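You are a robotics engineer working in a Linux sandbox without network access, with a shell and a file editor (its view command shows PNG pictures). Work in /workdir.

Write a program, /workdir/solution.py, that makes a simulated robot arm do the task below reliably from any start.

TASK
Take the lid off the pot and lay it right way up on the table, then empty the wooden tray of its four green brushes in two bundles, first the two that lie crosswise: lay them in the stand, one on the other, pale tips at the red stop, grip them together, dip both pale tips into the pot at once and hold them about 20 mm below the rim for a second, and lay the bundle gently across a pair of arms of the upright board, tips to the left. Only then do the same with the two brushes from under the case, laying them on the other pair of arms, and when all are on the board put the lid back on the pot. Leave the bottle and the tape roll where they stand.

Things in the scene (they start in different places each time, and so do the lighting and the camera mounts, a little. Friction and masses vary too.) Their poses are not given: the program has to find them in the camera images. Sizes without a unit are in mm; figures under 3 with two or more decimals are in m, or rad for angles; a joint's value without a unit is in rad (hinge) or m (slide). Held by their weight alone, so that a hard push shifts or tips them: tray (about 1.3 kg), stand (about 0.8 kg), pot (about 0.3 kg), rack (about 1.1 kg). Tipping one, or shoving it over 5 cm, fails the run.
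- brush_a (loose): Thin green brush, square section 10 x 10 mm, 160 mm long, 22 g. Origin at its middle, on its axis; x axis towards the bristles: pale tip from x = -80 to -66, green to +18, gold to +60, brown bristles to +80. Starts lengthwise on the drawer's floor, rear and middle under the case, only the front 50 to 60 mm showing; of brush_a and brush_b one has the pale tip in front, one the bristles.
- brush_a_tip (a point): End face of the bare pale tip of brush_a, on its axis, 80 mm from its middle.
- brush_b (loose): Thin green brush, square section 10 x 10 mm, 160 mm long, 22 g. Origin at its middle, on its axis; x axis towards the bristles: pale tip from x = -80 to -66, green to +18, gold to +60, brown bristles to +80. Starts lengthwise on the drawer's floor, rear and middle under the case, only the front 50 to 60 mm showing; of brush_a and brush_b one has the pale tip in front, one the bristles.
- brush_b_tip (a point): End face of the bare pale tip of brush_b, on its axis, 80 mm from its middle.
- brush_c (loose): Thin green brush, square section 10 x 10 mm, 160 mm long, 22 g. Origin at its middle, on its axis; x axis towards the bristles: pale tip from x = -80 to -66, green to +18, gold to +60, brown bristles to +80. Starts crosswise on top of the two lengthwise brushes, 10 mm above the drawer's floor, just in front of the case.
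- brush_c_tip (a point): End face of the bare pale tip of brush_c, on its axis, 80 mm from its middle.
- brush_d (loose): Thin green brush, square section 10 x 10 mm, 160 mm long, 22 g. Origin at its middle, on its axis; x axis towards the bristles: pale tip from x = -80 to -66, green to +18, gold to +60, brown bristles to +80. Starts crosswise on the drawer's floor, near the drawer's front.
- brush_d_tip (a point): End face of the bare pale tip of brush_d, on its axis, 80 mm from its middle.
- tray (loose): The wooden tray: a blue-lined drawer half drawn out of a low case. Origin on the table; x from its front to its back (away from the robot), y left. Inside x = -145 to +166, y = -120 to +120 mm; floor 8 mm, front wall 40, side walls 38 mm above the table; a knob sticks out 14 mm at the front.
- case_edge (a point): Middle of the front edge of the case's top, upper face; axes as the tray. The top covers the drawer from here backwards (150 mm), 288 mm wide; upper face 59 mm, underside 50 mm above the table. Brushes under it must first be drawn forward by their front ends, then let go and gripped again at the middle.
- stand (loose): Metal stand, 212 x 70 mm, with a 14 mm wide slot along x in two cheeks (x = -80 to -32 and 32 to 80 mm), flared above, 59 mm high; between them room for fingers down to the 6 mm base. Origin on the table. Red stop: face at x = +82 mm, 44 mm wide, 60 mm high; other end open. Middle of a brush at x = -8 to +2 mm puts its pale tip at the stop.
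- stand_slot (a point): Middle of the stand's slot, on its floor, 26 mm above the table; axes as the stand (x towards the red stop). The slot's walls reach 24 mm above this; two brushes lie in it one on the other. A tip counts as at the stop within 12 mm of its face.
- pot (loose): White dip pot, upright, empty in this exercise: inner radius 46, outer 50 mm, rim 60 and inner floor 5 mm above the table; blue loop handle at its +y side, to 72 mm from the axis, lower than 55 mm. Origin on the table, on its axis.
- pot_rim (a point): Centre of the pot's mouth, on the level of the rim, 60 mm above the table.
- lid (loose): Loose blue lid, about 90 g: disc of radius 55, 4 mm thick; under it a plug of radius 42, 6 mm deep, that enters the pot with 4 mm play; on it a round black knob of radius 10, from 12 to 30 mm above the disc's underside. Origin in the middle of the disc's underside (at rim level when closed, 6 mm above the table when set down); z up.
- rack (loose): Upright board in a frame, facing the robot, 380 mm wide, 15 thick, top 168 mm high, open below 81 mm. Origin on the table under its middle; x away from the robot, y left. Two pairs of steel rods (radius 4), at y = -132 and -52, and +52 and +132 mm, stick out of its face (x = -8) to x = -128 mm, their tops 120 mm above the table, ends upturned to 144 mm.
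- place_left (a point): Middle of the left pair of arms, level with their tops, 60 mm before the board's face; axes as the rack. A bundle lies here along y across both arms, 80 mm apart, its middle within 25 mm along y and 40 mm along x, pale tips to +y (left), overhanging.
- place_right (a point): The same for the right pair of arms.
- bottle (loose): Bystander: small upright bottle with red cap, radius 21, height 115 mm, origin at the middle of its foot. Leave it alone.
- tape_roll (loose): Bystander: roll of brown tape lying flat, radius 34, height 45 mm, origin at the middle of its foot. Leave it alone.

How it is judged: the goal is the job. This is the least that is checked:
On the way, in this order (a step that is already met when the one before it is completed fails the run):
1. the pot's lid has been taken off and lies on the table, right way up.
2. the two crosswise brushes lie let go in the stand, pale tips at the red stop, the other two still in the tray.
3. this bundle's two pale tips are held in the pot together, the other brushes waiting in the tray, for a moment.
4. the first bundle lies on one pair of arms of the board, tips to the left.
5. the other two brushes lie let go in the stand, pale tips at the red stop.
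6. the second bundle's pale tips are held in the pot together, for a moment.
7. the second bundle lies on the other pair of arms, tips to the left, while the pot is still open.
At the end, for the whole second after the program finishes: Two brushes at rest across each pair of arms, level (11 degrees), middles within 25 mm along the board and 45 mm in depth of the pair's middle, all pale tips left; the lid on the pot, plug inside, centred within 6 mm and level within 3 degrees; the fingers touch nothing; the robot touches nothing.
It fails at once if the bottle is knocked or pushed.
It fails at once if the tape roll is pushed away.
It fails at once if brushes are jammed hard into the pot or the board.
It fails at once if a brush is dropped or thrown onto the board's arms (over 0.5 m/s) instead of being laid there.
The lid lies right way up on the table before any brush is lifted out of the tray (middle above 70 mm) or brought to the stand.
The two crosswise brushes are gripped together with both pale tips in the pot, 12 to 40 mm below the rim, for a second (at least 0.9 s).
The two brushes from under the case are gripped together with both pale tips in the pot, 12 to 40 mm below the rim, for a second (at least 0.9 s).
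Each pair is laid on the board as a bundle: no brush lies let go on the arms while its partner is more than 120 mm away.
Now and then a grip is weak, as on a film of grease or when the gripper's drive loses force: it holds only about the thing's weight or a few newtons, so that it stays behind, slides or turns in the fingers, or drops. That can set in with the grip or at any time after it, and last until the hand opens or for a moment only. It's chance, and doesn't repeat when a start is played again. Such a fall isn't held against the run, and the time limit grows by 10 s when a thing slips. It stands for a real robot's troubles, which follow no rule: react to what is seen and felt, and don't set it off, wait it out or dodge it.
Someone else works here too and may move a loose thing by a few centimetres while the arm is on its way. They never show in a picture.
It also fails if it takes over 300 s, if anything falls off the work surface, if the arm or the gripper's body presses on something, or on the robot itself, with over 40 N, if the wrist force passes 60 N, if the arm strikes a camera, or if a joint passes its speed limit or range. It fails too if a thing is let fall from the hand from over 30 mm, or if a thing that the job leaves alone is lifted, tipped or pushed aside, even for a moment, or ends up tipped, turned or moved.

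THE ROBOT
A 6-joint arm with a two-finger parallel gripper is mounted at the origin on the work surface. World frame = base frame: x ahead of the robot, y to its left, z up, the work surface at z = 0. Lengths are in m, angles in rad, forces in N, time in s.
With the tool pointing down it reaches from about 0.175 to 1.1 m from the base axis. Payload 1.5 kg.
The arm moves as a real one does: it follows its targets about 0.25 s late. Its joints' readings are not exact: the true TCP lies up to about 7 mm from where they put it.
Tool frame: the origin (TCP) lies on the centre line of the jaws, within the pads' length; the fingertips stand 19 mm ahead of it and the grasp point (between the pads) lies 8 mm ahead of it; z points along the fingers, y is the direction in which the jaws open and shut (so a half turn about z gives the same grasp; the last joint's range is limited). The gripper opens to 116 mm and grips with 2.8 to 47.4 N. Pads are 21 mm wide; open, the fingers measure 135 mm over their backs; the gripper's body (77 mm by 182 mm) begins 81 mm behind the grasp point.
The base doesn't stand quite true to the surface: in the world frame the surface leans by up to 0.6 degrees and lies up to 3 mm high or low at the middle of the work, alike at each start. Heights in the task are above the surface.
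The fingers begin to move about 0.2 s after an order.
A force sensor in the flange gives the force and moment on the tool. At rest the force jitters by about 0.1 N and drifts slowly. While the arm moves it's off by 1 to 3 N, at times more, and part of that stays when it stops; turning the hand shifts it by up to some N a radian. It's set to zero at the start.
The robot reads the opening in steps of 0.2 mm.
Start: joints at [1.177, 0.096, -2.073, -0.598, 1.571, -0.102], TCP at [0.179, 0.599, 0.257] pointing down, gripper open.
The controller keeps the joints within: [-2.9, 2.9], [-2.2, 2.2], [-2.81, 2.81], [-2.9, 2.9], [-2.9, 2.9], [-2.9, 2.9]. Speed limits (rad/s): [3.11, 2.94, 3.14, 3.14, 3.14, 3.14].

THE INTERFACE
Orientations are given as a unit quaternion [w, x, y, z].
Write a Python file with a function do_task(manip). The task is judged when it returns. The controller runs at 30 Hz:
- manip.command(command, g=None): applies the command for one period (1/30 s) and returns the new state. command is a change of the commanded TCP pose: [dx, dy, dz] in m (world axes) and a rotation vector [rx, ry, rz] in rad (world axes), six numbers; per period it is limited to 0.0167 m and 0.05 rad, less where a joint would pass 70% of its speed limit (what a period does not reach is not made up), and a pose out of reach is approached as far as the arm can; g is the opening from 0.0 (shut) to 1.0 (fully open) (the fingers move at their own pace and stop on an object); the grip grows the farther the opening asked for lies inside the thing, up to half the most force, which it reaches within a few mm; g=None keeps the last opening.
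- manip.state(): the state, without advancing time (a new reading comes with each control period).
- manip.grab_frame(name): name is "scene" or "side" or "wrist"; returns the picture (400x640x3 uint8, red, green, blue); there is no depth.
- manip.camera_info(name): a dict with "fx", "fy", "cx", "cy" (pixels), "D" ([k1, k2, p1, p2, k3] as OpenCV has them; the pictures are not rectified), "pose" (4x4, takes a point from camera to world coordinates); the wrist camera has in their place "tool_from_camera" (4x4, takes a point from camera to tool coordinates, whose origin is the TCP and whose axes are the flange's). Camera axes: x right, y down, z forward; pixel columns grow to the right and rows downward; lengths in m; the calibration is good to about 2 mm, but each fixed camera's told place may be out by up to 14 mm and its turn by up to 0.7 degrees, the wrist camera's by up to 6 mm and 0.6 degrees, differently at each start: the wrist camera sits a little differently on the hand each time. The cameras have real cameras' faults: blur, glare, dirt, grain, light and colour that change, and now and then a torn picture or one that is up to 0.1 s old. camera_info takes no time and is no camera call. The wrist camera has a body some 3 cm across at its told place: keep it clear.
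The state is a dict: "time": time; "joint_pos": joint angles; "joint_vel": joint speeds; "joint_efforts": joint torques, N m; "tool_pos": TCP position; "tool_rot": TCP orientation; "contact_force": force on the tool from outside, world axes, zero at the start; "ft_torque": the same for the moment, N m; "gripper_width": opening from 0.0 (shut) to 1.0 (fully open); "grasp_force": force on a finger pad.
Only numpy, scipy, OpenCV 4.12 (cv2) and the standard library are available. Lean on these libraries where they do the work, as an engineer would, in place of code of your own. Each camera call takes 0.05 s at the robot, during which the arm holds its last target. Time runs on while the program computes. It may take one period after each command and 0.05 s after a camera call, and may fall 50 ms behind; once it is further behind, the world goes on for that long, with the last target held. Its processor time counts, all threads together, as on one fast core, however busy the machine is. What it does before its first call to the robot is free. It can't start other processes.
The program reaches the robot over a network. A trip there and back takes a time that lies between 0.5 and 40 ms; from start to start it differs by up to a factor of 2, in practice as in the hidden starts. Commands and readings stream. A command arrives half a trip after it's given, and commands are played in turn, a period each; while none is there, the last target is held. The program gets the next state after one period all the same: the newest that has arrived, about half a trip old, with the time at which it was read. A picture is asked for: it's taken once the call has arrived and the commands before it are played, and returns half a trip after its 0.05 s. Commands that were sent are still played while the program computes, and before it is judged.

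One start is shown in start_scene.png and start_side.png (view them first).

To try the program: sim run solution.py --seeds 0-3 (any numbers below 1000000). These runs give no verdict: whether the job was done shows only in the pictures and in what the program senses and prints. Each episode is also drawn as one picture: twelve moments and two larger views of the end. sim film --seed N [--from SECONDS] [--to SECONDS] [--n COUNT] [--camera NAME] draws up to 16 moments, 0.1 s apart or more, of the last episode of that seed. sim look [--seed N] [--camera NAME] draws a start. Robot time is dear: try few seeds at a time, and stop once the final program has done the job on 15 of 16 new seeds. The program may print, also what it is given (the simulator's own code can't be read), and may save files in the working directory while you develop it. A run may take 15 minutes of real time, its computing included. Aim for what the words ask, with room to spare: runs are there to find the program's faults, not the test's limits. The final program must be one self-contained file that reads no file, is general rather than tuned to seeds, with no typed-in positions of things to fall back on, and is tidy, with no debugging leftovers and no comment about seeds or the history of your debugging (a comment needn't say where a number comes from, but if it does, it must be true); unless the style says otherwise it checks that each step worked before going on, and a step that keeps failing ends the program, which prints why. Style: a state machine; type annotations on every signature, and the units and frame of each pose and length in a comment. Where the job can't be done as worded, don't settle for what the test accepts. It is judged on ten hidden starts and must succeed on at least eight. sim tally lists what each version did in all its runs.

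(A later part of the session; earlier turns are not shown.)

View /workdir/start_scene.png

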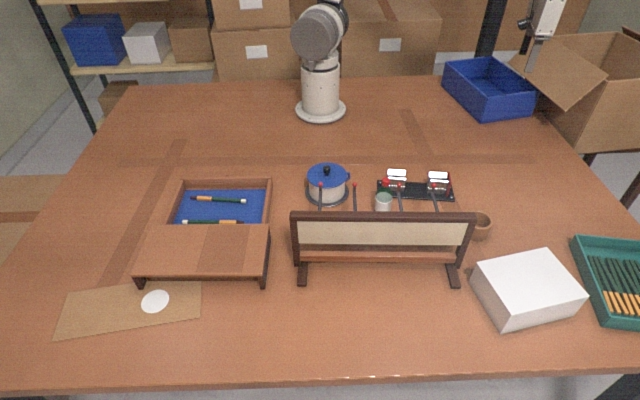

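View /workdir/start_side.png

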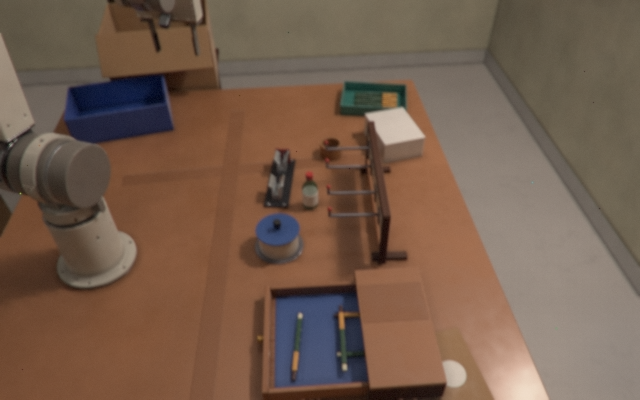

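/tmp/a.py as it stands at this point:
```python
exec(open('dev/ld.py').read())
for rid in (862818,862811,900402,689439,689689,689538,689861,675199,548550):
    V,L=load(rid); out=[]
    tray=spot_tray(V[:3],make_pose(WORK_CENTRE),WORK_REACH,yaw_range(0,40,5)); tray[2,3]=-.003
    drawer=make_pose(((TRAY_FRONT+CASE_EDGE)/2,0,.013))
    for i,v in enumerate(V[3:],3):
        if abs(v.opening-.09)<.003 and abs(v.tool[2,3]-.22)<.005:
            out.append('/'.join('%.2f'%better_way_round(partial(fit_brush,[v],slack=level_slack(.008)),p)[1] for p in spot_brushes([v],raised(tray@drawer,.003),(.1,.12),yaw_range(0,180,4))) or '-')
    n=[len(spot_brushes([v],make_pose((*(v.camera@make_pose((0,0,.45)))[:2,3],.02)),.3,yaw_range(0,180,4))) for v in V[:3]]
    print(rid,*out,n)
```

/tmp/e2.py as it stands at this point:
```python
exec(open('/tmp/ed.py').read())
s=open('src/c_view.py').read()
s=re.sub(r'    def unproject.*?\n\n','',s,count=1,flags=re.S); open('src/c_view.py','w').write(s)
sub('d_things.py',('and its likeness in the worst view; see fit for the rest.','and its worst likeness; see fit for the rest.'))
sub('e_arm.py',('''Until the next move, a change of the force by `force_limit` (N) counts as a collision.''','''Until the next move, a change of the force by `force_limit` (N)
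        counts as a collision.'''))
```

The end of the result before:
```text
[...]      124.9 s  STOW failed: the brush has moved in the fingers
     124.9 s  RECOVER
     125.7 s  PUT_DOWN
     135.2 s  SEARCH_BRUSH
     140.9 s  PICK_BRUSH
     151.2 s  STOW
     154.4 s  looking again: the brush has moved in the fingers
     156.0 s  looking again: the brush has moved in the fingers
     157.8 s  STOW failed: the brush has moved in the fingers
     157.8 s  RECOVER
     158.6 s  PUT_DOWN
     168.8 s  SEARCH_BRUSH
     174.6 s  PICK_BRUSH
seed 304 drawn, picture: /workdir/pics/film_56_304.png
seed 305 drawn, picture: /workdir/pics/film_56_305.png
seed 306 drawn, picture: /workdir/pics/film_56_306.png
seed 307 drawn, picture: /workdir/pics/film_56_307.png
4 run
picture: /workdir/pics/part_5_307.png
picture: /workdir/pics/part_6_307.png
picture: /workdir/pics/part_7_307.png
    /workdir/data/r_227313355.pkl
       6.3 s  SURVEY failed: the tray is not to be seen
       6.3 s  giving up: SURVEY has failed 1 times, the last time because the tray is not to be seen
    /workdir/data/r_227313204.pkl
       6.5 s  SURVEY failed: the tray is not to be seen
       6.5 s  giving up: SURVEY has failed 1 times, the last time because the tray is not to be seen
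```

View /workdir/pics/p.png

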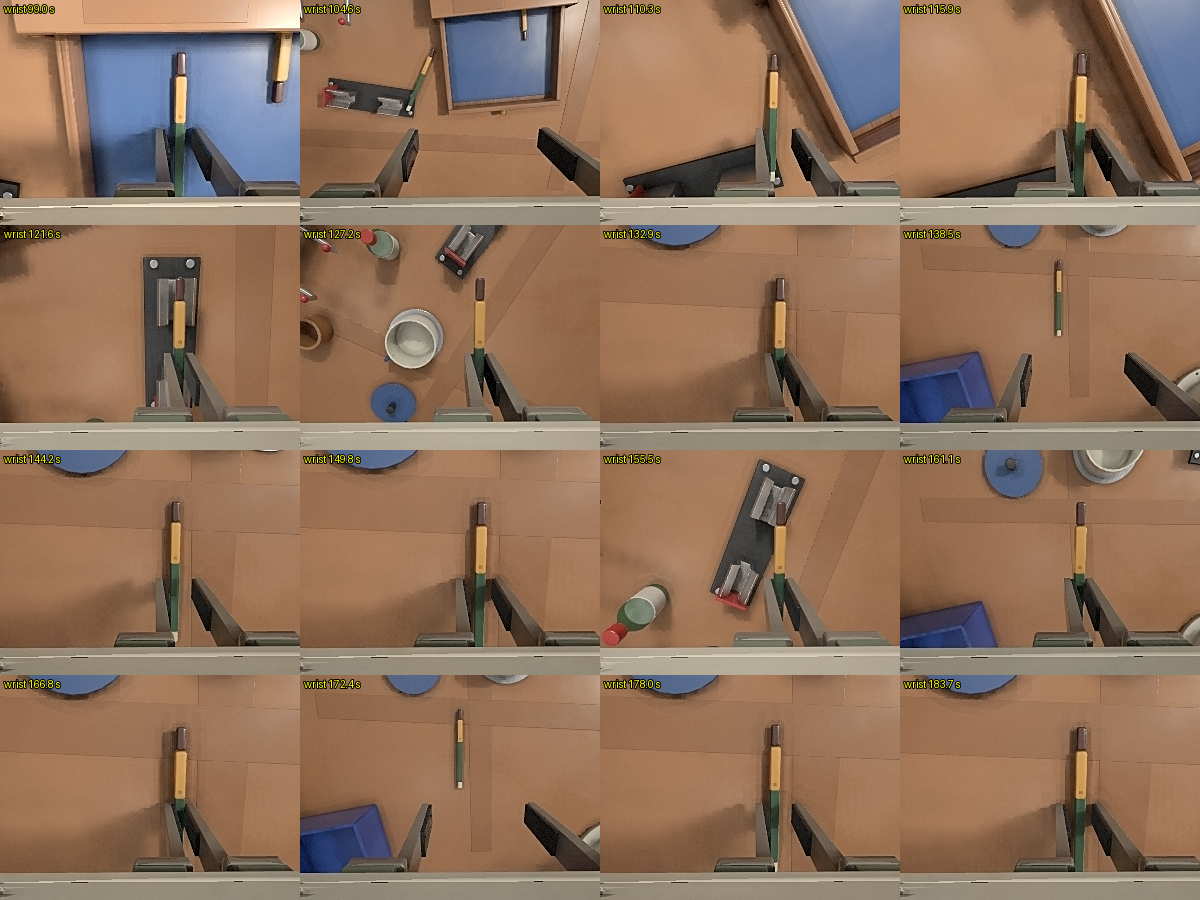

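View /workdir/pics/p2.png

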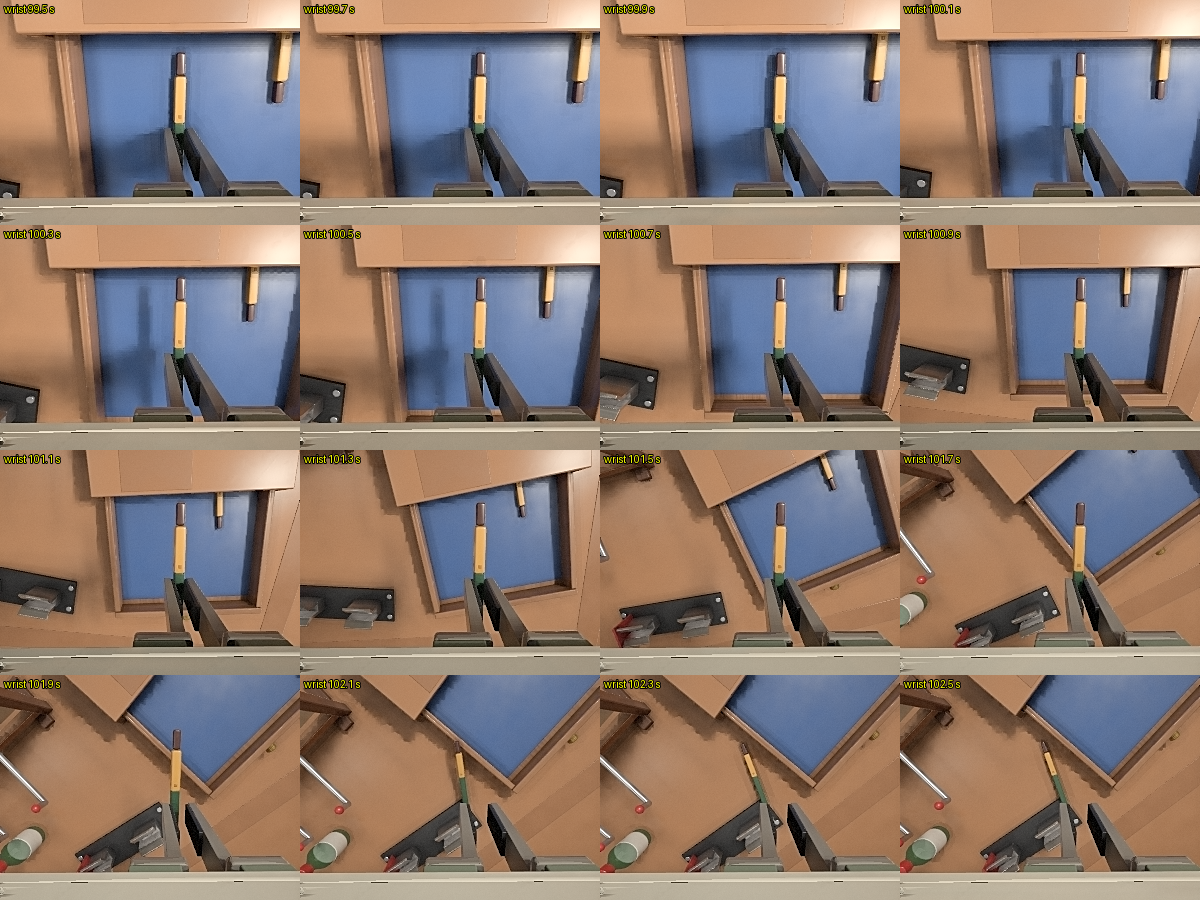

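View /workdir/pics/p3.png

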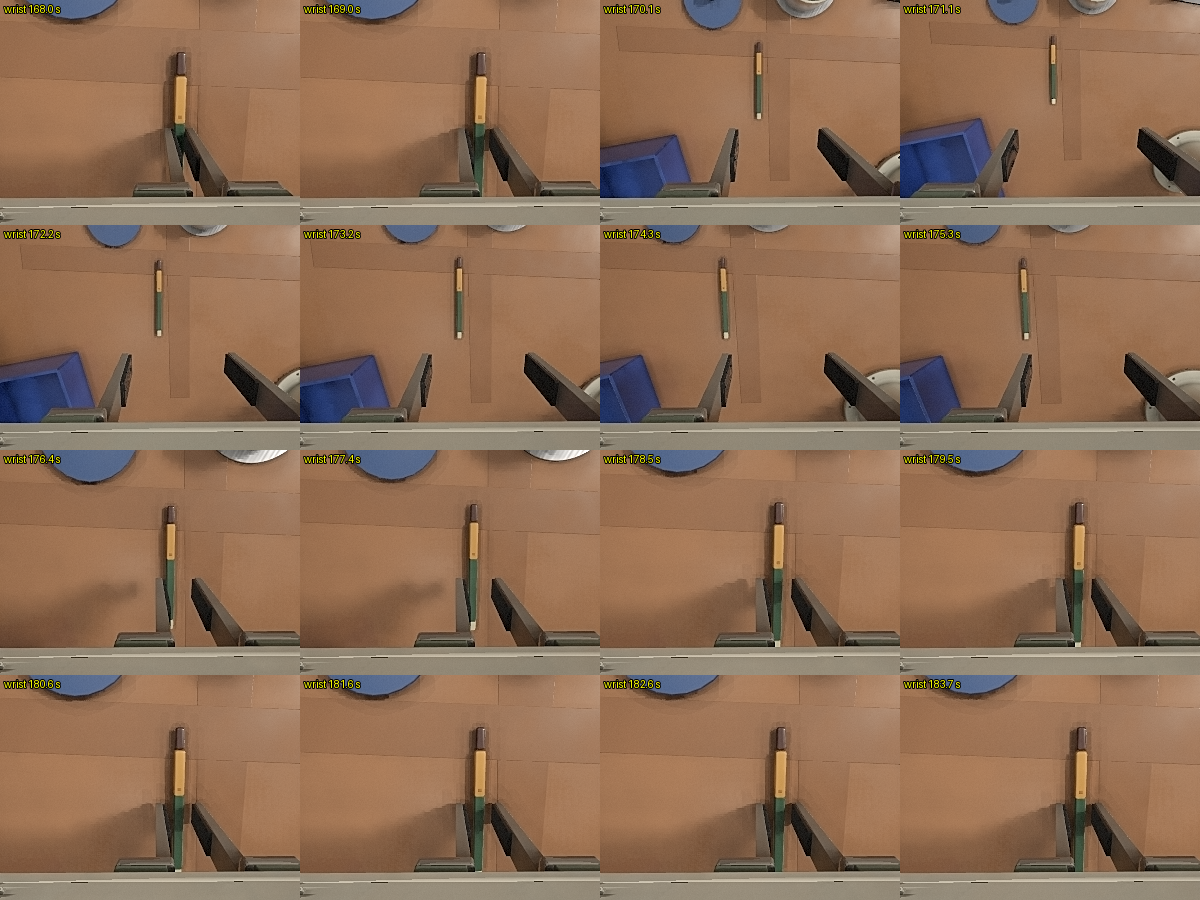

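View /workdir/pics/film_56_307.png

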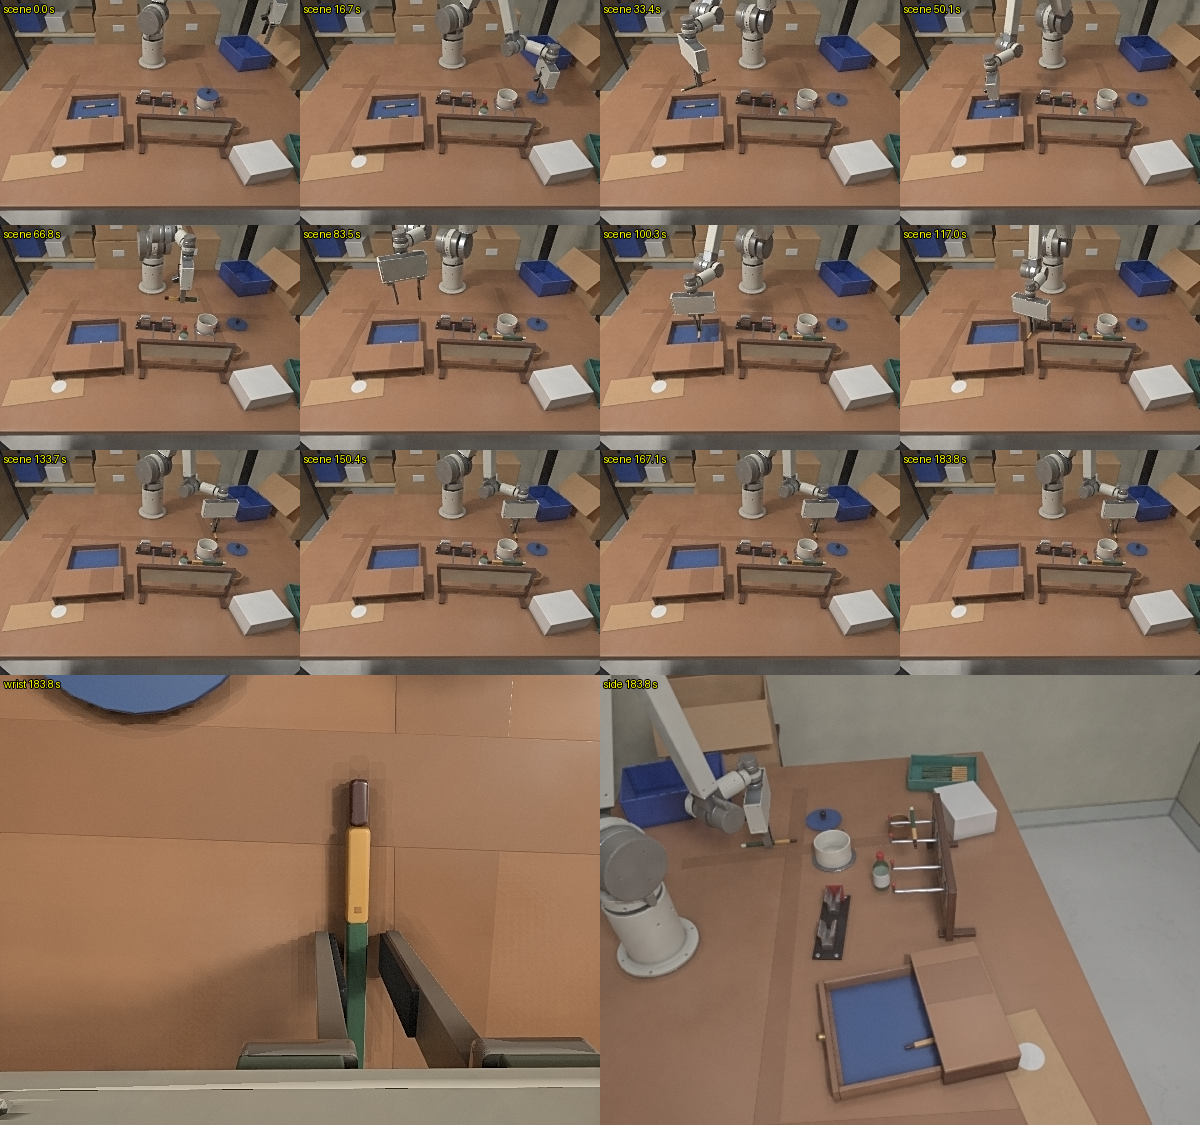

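```bash
cd /workdir && sim film --seed 307 --from 101.4 --to 101.9 --n 6 --camera wrist; cp $(ls -t pics/part_*_307.png | head -1) pics/p2.png; cat > /tmp/a.py <<'E'
exec(open('dev/ld.py').read())
np.set_printoptions(precision=1,suppress=True,linewidth=200)
A,_=load(313355);B,_=load(313204)
show([A[2],cue(A[2]),B[2],cue(B[2]),A[1],B[1]])
V,L=load(997293)
k=np.argmax(L[:,9])
for r in L[k-14:k+10]: print('%.2f'%r[0],r[1:4]*1000,r[4:7]*1000,r[7:10],r[10:12])
for r in runs():
    try: V,L=load(int(r[-10:-4]))
    except Exception: continue
    if len(L)<1000: continue
    m=(L[:,11]>3)&(L[:,10]<12)
    print(r[-10:-4],'width pct',np.percentile(L[m,10],[0,.2,1,50,100]))
E
python3 /tmp/a.py
```

View /workdir/pics/t.png

View /workdir/pics/p2.png

```text
picture: /workdir/pics/part_8_307.png
129.08 [416.9   3.8  91.5] [415.    4.7  71.9] [-0.2  0.5  0.1] [ 9.5 23.7]
129.12 [417.1   3.8  89.5] [415.    4.7  69.6] [-0.7 -0.1  0. ] [ 9.5 23.7]
129.15 [417.3   3.7  87.5] [415.    4.7  67.3] [ 0.1 -0.2  0.1] [ 9.5 23.7]
129.18 [417.5   3.7  85.4] [415.    4.7  65. ] [-0.6  0.8  0.2] [ 9.5 23.7]
129.22 [417.7   3.7  83.3] [415.    4.7  62.8] [-0.2  0.5 -0.1] [ 9.5 23.7]
129.25 [417.9   3.6  81.2] [415.    4.7  60.5] [-0.9  0.4 -0. ] [ 9.5 23.7]
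129.28 [418.1   3.6  79.1] [415.    4.7  58.2] [0.  0.6 0. ] [ 9.5 23.7]
129.32 [418.3   3.6  76.9] [415.    4.7  56.3] [-0.1  0.2  0.5] [ 9.5 23.7]
129.35 [418.4   3.6  74.8] [415.    4.7  54.6] [-0.3  0.4  0.5] [ 9.5 23.7]
129.38 [418.5   3.6  72.6] [415.    4.7  53.3] [-1.4  0.4  2.8] [ 9.5 23.7]
129.42 [418.4   3.6  70.4] [415.    4.7  52.4] [-9.1  1.9 15.6] [ 9.5 23.7]
129.45 [418.9   3.6  68.7] [415.    4.7  65.4] [-10.4   1.2  29.9] [ 9.7 24.4]
129.48 [420.1   3.5  67.6] [415.    4.7  78.4] [-8.   1.2 28.4] [ 9.9 25.2]
129.52 [420.9   3.5  66.5] [415.    4.7  78.4] [-10.8   1.3  36. ] [10.3 26.8]
129.55 [421.1   3.5  65.4] [415.    4.7  78.4] [-12.8   1.8  45.4] [10.8 29.5]
129.58 [421.    3.5  65.2] [415.    4.7  78.4] [-6.   0.7 29.3] [10.8 27. ]
129.62 [419.4   3.8  64.7] [415.    4.7  78.4] [-1.5 -0.2  0.1] [10.4 22.3]
129.65 [417.5   4.1  64.6] [415.    4.7  78.4] [ 2.6 -0.2 -2.1] [10.3 22.5]
129.68 [416.7   4.2  65.9] [415.    4.7  78.4] [-0.5 -0.3 -1.3] [10.3 22.4]
129.72 [416.6   4.2  67.9] [415.    4.7  78.4] [-0.1  0.2 -0.6] [10.3 22.4]
129.75 [416.7   4.2  70.1] [415.    4.7  78.4] [-0.2  0.4 -0.2] [10.3 22.4]
129.78 [416.7   4.2  72.1] [415.    4.7  78.4] [-0.3 -0.1  0. ] [10.3 22.4]
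129.82 [416.8   4.2  74. ] [415.    4.7  78.4] [ 0.1 -0.  -0.5] [10.3 22.4]
129.85 [416.8   4.4  75.4] [415.    4.7  78.4] [0.2 0.3 0.3] [10.3 22.4]
322844 width pct [9.7 9.7 9.7 9.7 9.9]
532639 width pct [9.7 9.7 9.7 9.7 9.9]
900402 width pct [9.7 9.7 9.7 9.7 9.9]
232600 width pct [9.7 9.7 9.7 9.7 9.9]
232585 width pct [9.7 9.7 9.7 9.9 9.9]
232887 width pct [9.7 9.7 9.7 9.7 9.9]
232892 width pct [9.5 9.5 9.7 9.9 9.9]
689439 width pct [9.5 9.5 9.5 9.7 9.9]
689689 width pct [9.5 9.5 9.5 9.9 9.9]
689538 width pct [ 9.5  9.5  9.5  9.7 10.4]
689861 width pct [9.5 9.5 9.5 9.9 9.9]
016858 width pct [9.7 9.7 9.7 9.9 9.9]
016740 width pct [8.  8.  8.2 9.9 9.9]
017147 width pct [ 9.5  9.5  9.5  9.9 10.1]
016890 width pct [ 8.5  8.5  9.5  9.7 11.6]
548550 width pct [ 9.7  9.7  9.7  9.9 10.1]
548440 width pct [9.5 9.5 9.5 9.7 9.9]
675199 width pct [ 9.5  9.5  9.5  9.9 10.8]
997293 width pct [ 9.1  9.1  9.1  9.9 10.8]
997297 width pct [9.3 9.3 9.3 9.7 9.9]
862811 width pct [9.7 9.7 9.7 9.7 9.7]
862818 width pct [9.7 9.7 9.7 9.7 9.9]
```

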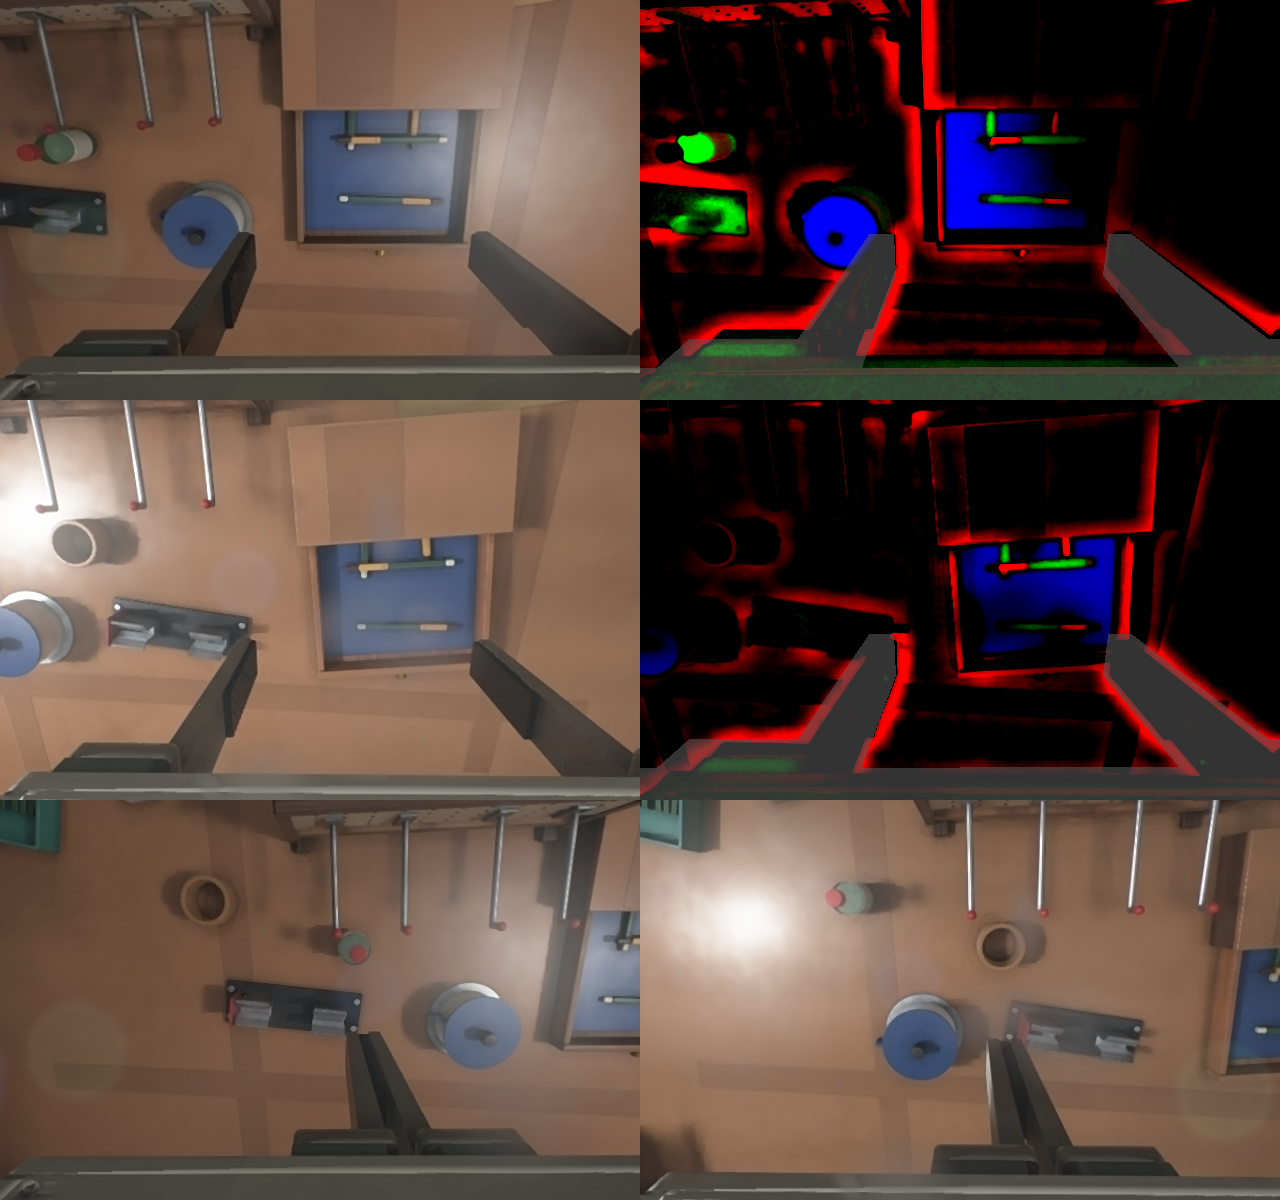

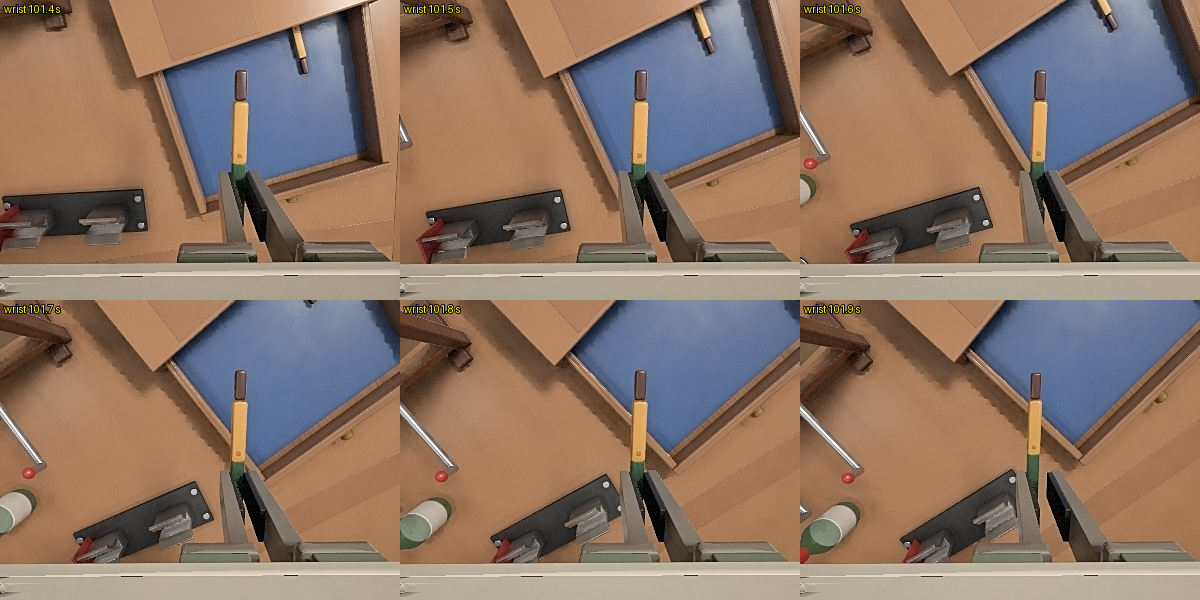

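```bash
cd /workdir && cat > /tmp/a.py <<'E'
exec(open('dev/ld.py').read())
np.set_printoptions(precision=1,suppress=True,linewidth=200)
for r in ('016740','016890'):
    V,L=pickle.load(open(glob.glob('data/r_*%s.pkl'%r)[0],'rb'))
    m=np.flatnonzero((L[:,11]>3)&(L[:,10]<8.8)); print(r,L[m,0])
    for x in L[m[0]-8:m[0]+14]: print('%.2f'%x[0],x[1:4]*1000,x[7:10],x[10:12])
E
python3 /tmp/a.py; grep -n -A12 "016740" logs3.txt | head -5; awk '/016740/,/^seed/' logs3.txt | grep -v "^ *v" | cut -c1-140
```

```bash
cd /workdir && cat > /tmp/e11.py <<'E'
exec(open('/tmp/ed.py').read())
sub('c_view.py',('''            "thin":''','''            "cool": ramp(b - r, -0.25, 0.25) * lit,  # blue, even where glare pales it; grey counts half
            "thin":'''))
E
python3 /tmp/e11.py; cat > /tmp/a.py <<'E'
exec(open('dev/ld.py').read())
c=make_pose(WORK_CENTRE); seen=[]
def two(s,r):
    p,a=s.best(); s.score[np.linalg.norm(s.positions()[...,:2]-p[:2,3],axis=2)<r]=-1; return '%s %.2f/%.2f'%(f(p),a,s.best()[1])
for r in runs():
    try: V,L=load(int(r[-10:-4]))
    except Exception: continue
    key=V[0].intrinsics[0,0]+V[0].mount[0,3]*0
    k=tuple(np.median(V[1].image[:300].reshape(-1,3),axis=0)//6)
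    if k in seen: continue
    seen.append(k)
    m=calibrate_mount(V[:3]); S=[replace(v,mount=m) for v in V[:3]]
    print(r[-10:-4],*[two(match(S,slab(cu,0.025,(TRAY_FRONT,CASE_EDGE,-TRAY_SIDE,TRAY_SIDE),.025),c[:3,3],WORK_REACH,yaw_range(0,40,5),.004),.12) for cu in ('blue','cool')])
    print('   lid',*[two(match(S,[Patch(cu,LID_THICKNESS,ring(.02,LID_RADIUS-.004),1.),Patch(cu,LID_THICKNESS,ring(LID_RADIUS+.003,LID_RADIUS+.015),-1.)],(.52,0,.06),WORK_REACH,0.,.002),.05) for cu in ('blue','cool')])
E
python3 /tmp/a.py
```

```text
016740 [ 77.8  77.8  77.8  77.9  77.9  78.   78.   78.   78.   78.1  78.1  78.2  78.2  78.2  78.2  78.3  93.   93.   93.1  93.1  93.2  93.2  93.2  93.2  93.3  93.3  93.3  93.4  93.4  93.5  93.5  93.5 107.8
 108.2 108.2 108.3]
77.52 [492.7 140.8  29.4] [ 1.7 -0.9  0.2] [26.  0.]
77.55 [492.7 140.8  29.4] [ 1.7 -0.8  0.3] [26.  0.]
77.58 [492.7 140.8  29.5] [ 1.9 -1.   0.5] [24.5  0. ]
77.62 [492.7 140.8  29.5] [ 1.6 -1.   0.3] [21.7  0. ]
77.65 [492.7 140.8  29.5] [ 1.8 -0.8  0.1] [17.9  0. ]
77.68 [492.7 140.8  29.5] [ 1.7 -1.   0.4] [13.9  0. ]
77.72 [492.7 140.8  29.5] [ 1.7 -1.   0.3] [10.8  0.1]
77.75 [492.7 140.8  29.5] [ 1.6 -1.1  1.1] [9.5 2. ]
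77.78 [492.7 140.8  29.5] [ 1.  -1.2  3. ] [8.7 3.3]
77.82 [492.7 140.8  29.6] [ 1.  -1.1  3.7] [8.4 5.2]
77.85 [492.8 140.8  29.7] [ 0.9 -0.9  3.4] [8.4 5.5]
77.88 [492.8 140.8  29.7] [ 1.2 -1.2  3.5] [8.2 5.3]
77.92 [492.8 140.8  29.7] [ 1.1 -0.8  3.4] [8.2 5. ]
77.95 [492.8 140.8  29.7] [ 0.8 -0.8  3.3] [8.2 5.1]
77.98 [492.8 140.8  29.7] [ 1.3 -0.7  3.5] [8.2 5.2]
78.02 [492.7 140.8  29.7] [ 2.2 -0.6  4.4] [8.2 5.3]
78.05 [492.6 140.8  29.7] [ 2.2 -0.2  4.3] [8.2 5.5]
78.08 [492.4 140.8  29.7] [ 2.  -0.4  4.5] [8.2 5.5]
78.12 [492.3 140.8  29.6] [ 2.3 -0.4  4.8] [8.2 5.6]
78.15 [492.3 140.8  29.6] [ 2.3 -0.4  4.9] [8.2 5.7]
78.18 [492.2 140.8  29.6] [ 2.6 -0.4  5.2] [8.2 5.7]
78.22 [492.1 140.8  29.6] [ 2.3 -0.6  5.5] [8.2 5.8]
016890 [41.3 41.4 41.4 41.4 41.5 41.5 41.5 41.6 41.6]
41.06 [ 569.8 -277.2   37.8] [ 3.1 -6.9  0.5] [ 9.9 10. ]
41.09 [ 569.8 -277.2   37.8] [ 2.6 -7.   0.5] [9.9 3.2]
41.12 [ 569.8 -277.2   38. ] [ 2.7 -6.7 -0.1] [10.1  1.7]
41.16 [ 569.9 -277.2   38.7] [ 3.4 -6.8 -0. ] [10.1  1.4]
41.19 [ 569.7 -277.1   39.9] [ 3.2 -6.8 -0.7] [9.9 1.4]
41.23 [ 569.6 -277.    41.7] [ 2.6 -7.1 -1.3] [9.9 1.4]
41.26 [ 569.6 -277.1   44.2] [ 3.2 -6.7 -1.1] [9.5 9.4]
41.29 [ 569.8 -277.2   47.2] [ 3.3 -7.  -1.1] [ 8.9 18.5]
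41.33 [ 570.1 -277.4   50.6] [ 2.8 -7.1 -0.2] [ 8.7 22.1]
41.36 [ 570.4 -277.5   54.2] [ 2.8 -7.2 -0.3] [ 8.5 23.3]
41.39 [ 570.6 -277.7   57.9] [ 3.2 -6.5  0.1] [ 8.5 23.7]
41.42 [ 570.8 -277.8   61.5] [ 2.8 -6.4 -0.4] [ 8.5 23.7]
41.46 [ 570.9 -277.8   65.1] [ 3.4 -6.5 -0.5] [ 8.5 23.7]
41.49 [ 571.  -277.9   68.5] [ 3.3 -6.6 -0.2] [ 8.5 23.7]
41.52 [ 571.1 -278.    71.7] [ 3.4 -7.7 -0.1] [ 8.5 23.7]
41.56 [ 571.2 -278.    74.4] [ 3.1 -7.5  0.1] [ 8.5 23.7]
41.59 [ 571.2 -278.    76.7] [ 3.2 -7.5 -0.4] [ 8.5 23.7]
41.62 [ 571.2 -278.    78.3] [ 2.8 -7.1  0.2] [9.5 0. ]
41.66 [ 571.1 -278.    79.6] [ 2.8 -7.1 -0.3] [12.2  0. ]
41.69 [ 571.  -277.9   80.4] [ 3.1 -7.  -0.1] [15.6  0. ]
41.73 [ 570.9 -277.8   80.9] [ 2.9 -7.1  0.1] [17.9  0. ]
41.76 [ 570.7 -277.7   81.2] [ 3.2 -6.8  0.3] [19.  0.]
245:    /workdir/data/r_221016740.pkl
246-       0.0 s  SURVEY
247-              v2 scene (552.0 -300.0 0.0 y0.0 p-0.0) (412.0 -16.0 0.0 y95.0 p-0.0) (434.0 226.0 0.0 y0.0 p-0.0) (710.0 110.0 0.0 y0.0 p-0.0) (612.0 350.0 0.0 y0.0 p-0.0)
248-       6.4 s  LID_OFF
249-              v3 lid (431.5 223.2 52.6 y0.0 p-0.0) knob [ 0. -1.]
    /workdir/data/r_221016740.pkl
       0.0 s  SURVEY
       6.4 s  LID_OFF
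      20.6 s  CHECK_STAND
      23.6 s  FIND_BRUSH
      26.1 s  PICK_BRUSH
      32.3 s  STOW
    INJECT ('STOW', 't>2.0 and gap(p,s.stand)<0.03') (426.6 -44.1 212.0 y80.7 p-0.0)
      36.3 s  STOW failed: the thing has slipped out of the fingers
      36.3 s  RECOVER
      37.4 s  CHECK_STAND
      38.7 s  FIND_BRUSH
      41.3 s  PICK_BRUSH
      47.8 s  STOW
      53.5 s  CHECK_STAND
      55.5 s  GRIP_BUNDLE
      62.0 s  DIP
    INJECT ('DIP', 't>0.5') (469.8 -24.5 207.9 y93.7 p-0.1)
      63.3 s  DIP failed: the thing has slipped out of the fingers
      63.3 s  RECOVER
      64.3 s  FIND_BRUSH
      64.3 s  SEARCH_BRUSH
      70.5 s  PICK_BRUSH
      78.0 s  PICK_BRUSH failed: the fingers have closed on nothing
      78.0 s  RECOVER
      79.2 s  FIND_BRUSH
      79.2 s  SEARCH_BRUSH
      85.8 s  PICK_BRUSH
      93.3 s  PICK_BRUSH failed: the fingers have closed on nothing
      93.3 s  RECOVER
      94.4 s  FIND_BRUSH
      94.4 s  SEARCH_BRUSH
     100.8 s  PICK_BRUSH
     108.0 s  PICK_BRUSH failed: the fingers have closed on nothing
     108.0 s  RECOVER
     109.2 s  FIND_BRUSH
     109.2 s  SEARCH_BRUSH
     115.7 s  PICK_BRUSH
     123.0 s  PICK_BRUSH failed: the fingers have closed on nothing
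     123.0 s  RECOVER
     124.1 s  FIND_BRUSH
     124.1 s  SEARCH_BRUSH
     130.6 s  PICK_BRUSH
seed 7: stopped at 106.67 s: the force at the wrist passed 60 N (106.67 s, 3.03 s of it while the program computed)
```

```text
322844 (548.0 -272.0 0.0 y5.0 p-0.0) 0.66/0.17 (548.0 -272.0 0.0 y5.0 p-0.0) 0.72/0.20
   lid (422.0 0.0 60.0 y0.0 p-0.0) 0.74/0.40 (422.0 0.0 60.0 y0.0 p-0.0) 0.80/0.41
232600 (564.0 -284.0 0.0 y-5.0 p0.0) 0.68/0.18 (564.0 -284.0 0.0 y-5.0 p0.0) 0.74/0.21
   lid (422.0 24.0 60.0 y0.0 p-0.0) 0.96/0.40 (422.0 24.0 60.0 y0.0 p-0.0) 0.82/0.41
232585 (572.0 -300.0 0.0 y-5.0 p0.0) 0.69/0.19 (572.0 -296.0 0.0 y-5.0 p0.0) 0.75/0.19
   lid (432.0 250.0 60.0 y0.0 p-0.0) 0.94/0.42 (432.0 248.0 60.0 y0.0 p-0.0) 0.83/0.44
232887 (524.0 -312.0 0.0 y0.0 p-0.0) 0.63/0.18 (524.0 -312.0 0.0 y0.0 p-0.0) 0.68/0.19
   lid (460.0 -12.0 60.0 y0.0 p-0.0) 0.96/0.40 (460.0 -12.0 60.0 y0.0 p-0.0) 0.84/0.37
232892 (540.0 -312.0 0.0 y-5.0 p0.0) 0.46/0.17 (536.0 -304.0 0.0 y-5.0 p0.0) 0.62/0.19
   lid (454.0 246.0 60.0 y0.0 p-0.0) 0.90/0.40 (454.0 246.0 60.0 y0.0 p-0.0) 0.85/0.42
689689 (552.0 -280.0 0.0 y-5.0 p0.0) 0.68/0.19 (552.0 -280.0 0.0 y-5.0 p0.0) 0.75/0.20
   lid (430.0 246.0 60.0 y0.0 p-0.0) 0.96/0.39 (430.0 246.0 60.0 y0.0 p-0.0) 0.85/0.39
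689861 (552.0 -300.0 0.0 y0.0 p-0.0) 0.56/0.18 (552.0 -300.0 0.0 y0.0 p-0.0) 0.68/0.20
   lid (434.0 226.0 60.0 y0.0 p-0.0) 0.81/0.41 (434.0 226.0 60.0 y0.0 p-0.0) 0.85/0.41
675199 (568.0 -292.0 0.0 y-5.0 p0.0) 0.47/0.18 (568.0 -288.0 0.0 y-5.0 p0.0) 0.68/0.18
   lid (432.0 232.0 60.0 y0.0 p-0.0) 0.94/0.36 (432.0 232.0 60.0 y0.0 p-0.0) 0.82/0.42
862811 (564.0 -308.0 0.0 y-5.0 p0.0) 0.65/0.18 (564.0 -308.0 0.0 y-5.0 p0.0) 0.72/0.19
   lid (420.0 16.0 60.0 y0.0 p-0.0) 0.91/0.39 (420.0 16.0 60.0 y0.0 p-0.0) 0.85/0.41
862818 (556.0 -284.0 0.0 y-5.0 p0.0) 0.49/0.15 (556.0 -288.0 0.0 y-5.0 p0.0) 0.68/0.19
   lid (418.0 264.0 60.0 y0.0 p-0.0) 0.65/0.38 (418.0 264.0 60.0 y0.0 p-0.0) 0.83/0.39
313204 (520.0 -320.0 0.0 y5.0 p-0.0) 0.20/0.13 (524.0 -304.0 0.0 y5.0 p-0.0) 0.49/0.16
   lid (410.0 264.0 60.0 y0.0 p-0.0) 0.69/0.31 (410.0 264.0 60.0 y0.0 p-0.0) 0.84/0.43
313355 (564.0 -292.0 0.0 y0.0 p-0.0) 0.23/0.13 (560.0 -292.0 0.0 y0.0 p-0.0) 0.54/0.17
   lid (430.0 -24.0 60.0 y0.0 p-0.0) 0.53/0.32 (430.0 -24.0 60.0 y0.0 p-0.0) 0.79/0.33
```

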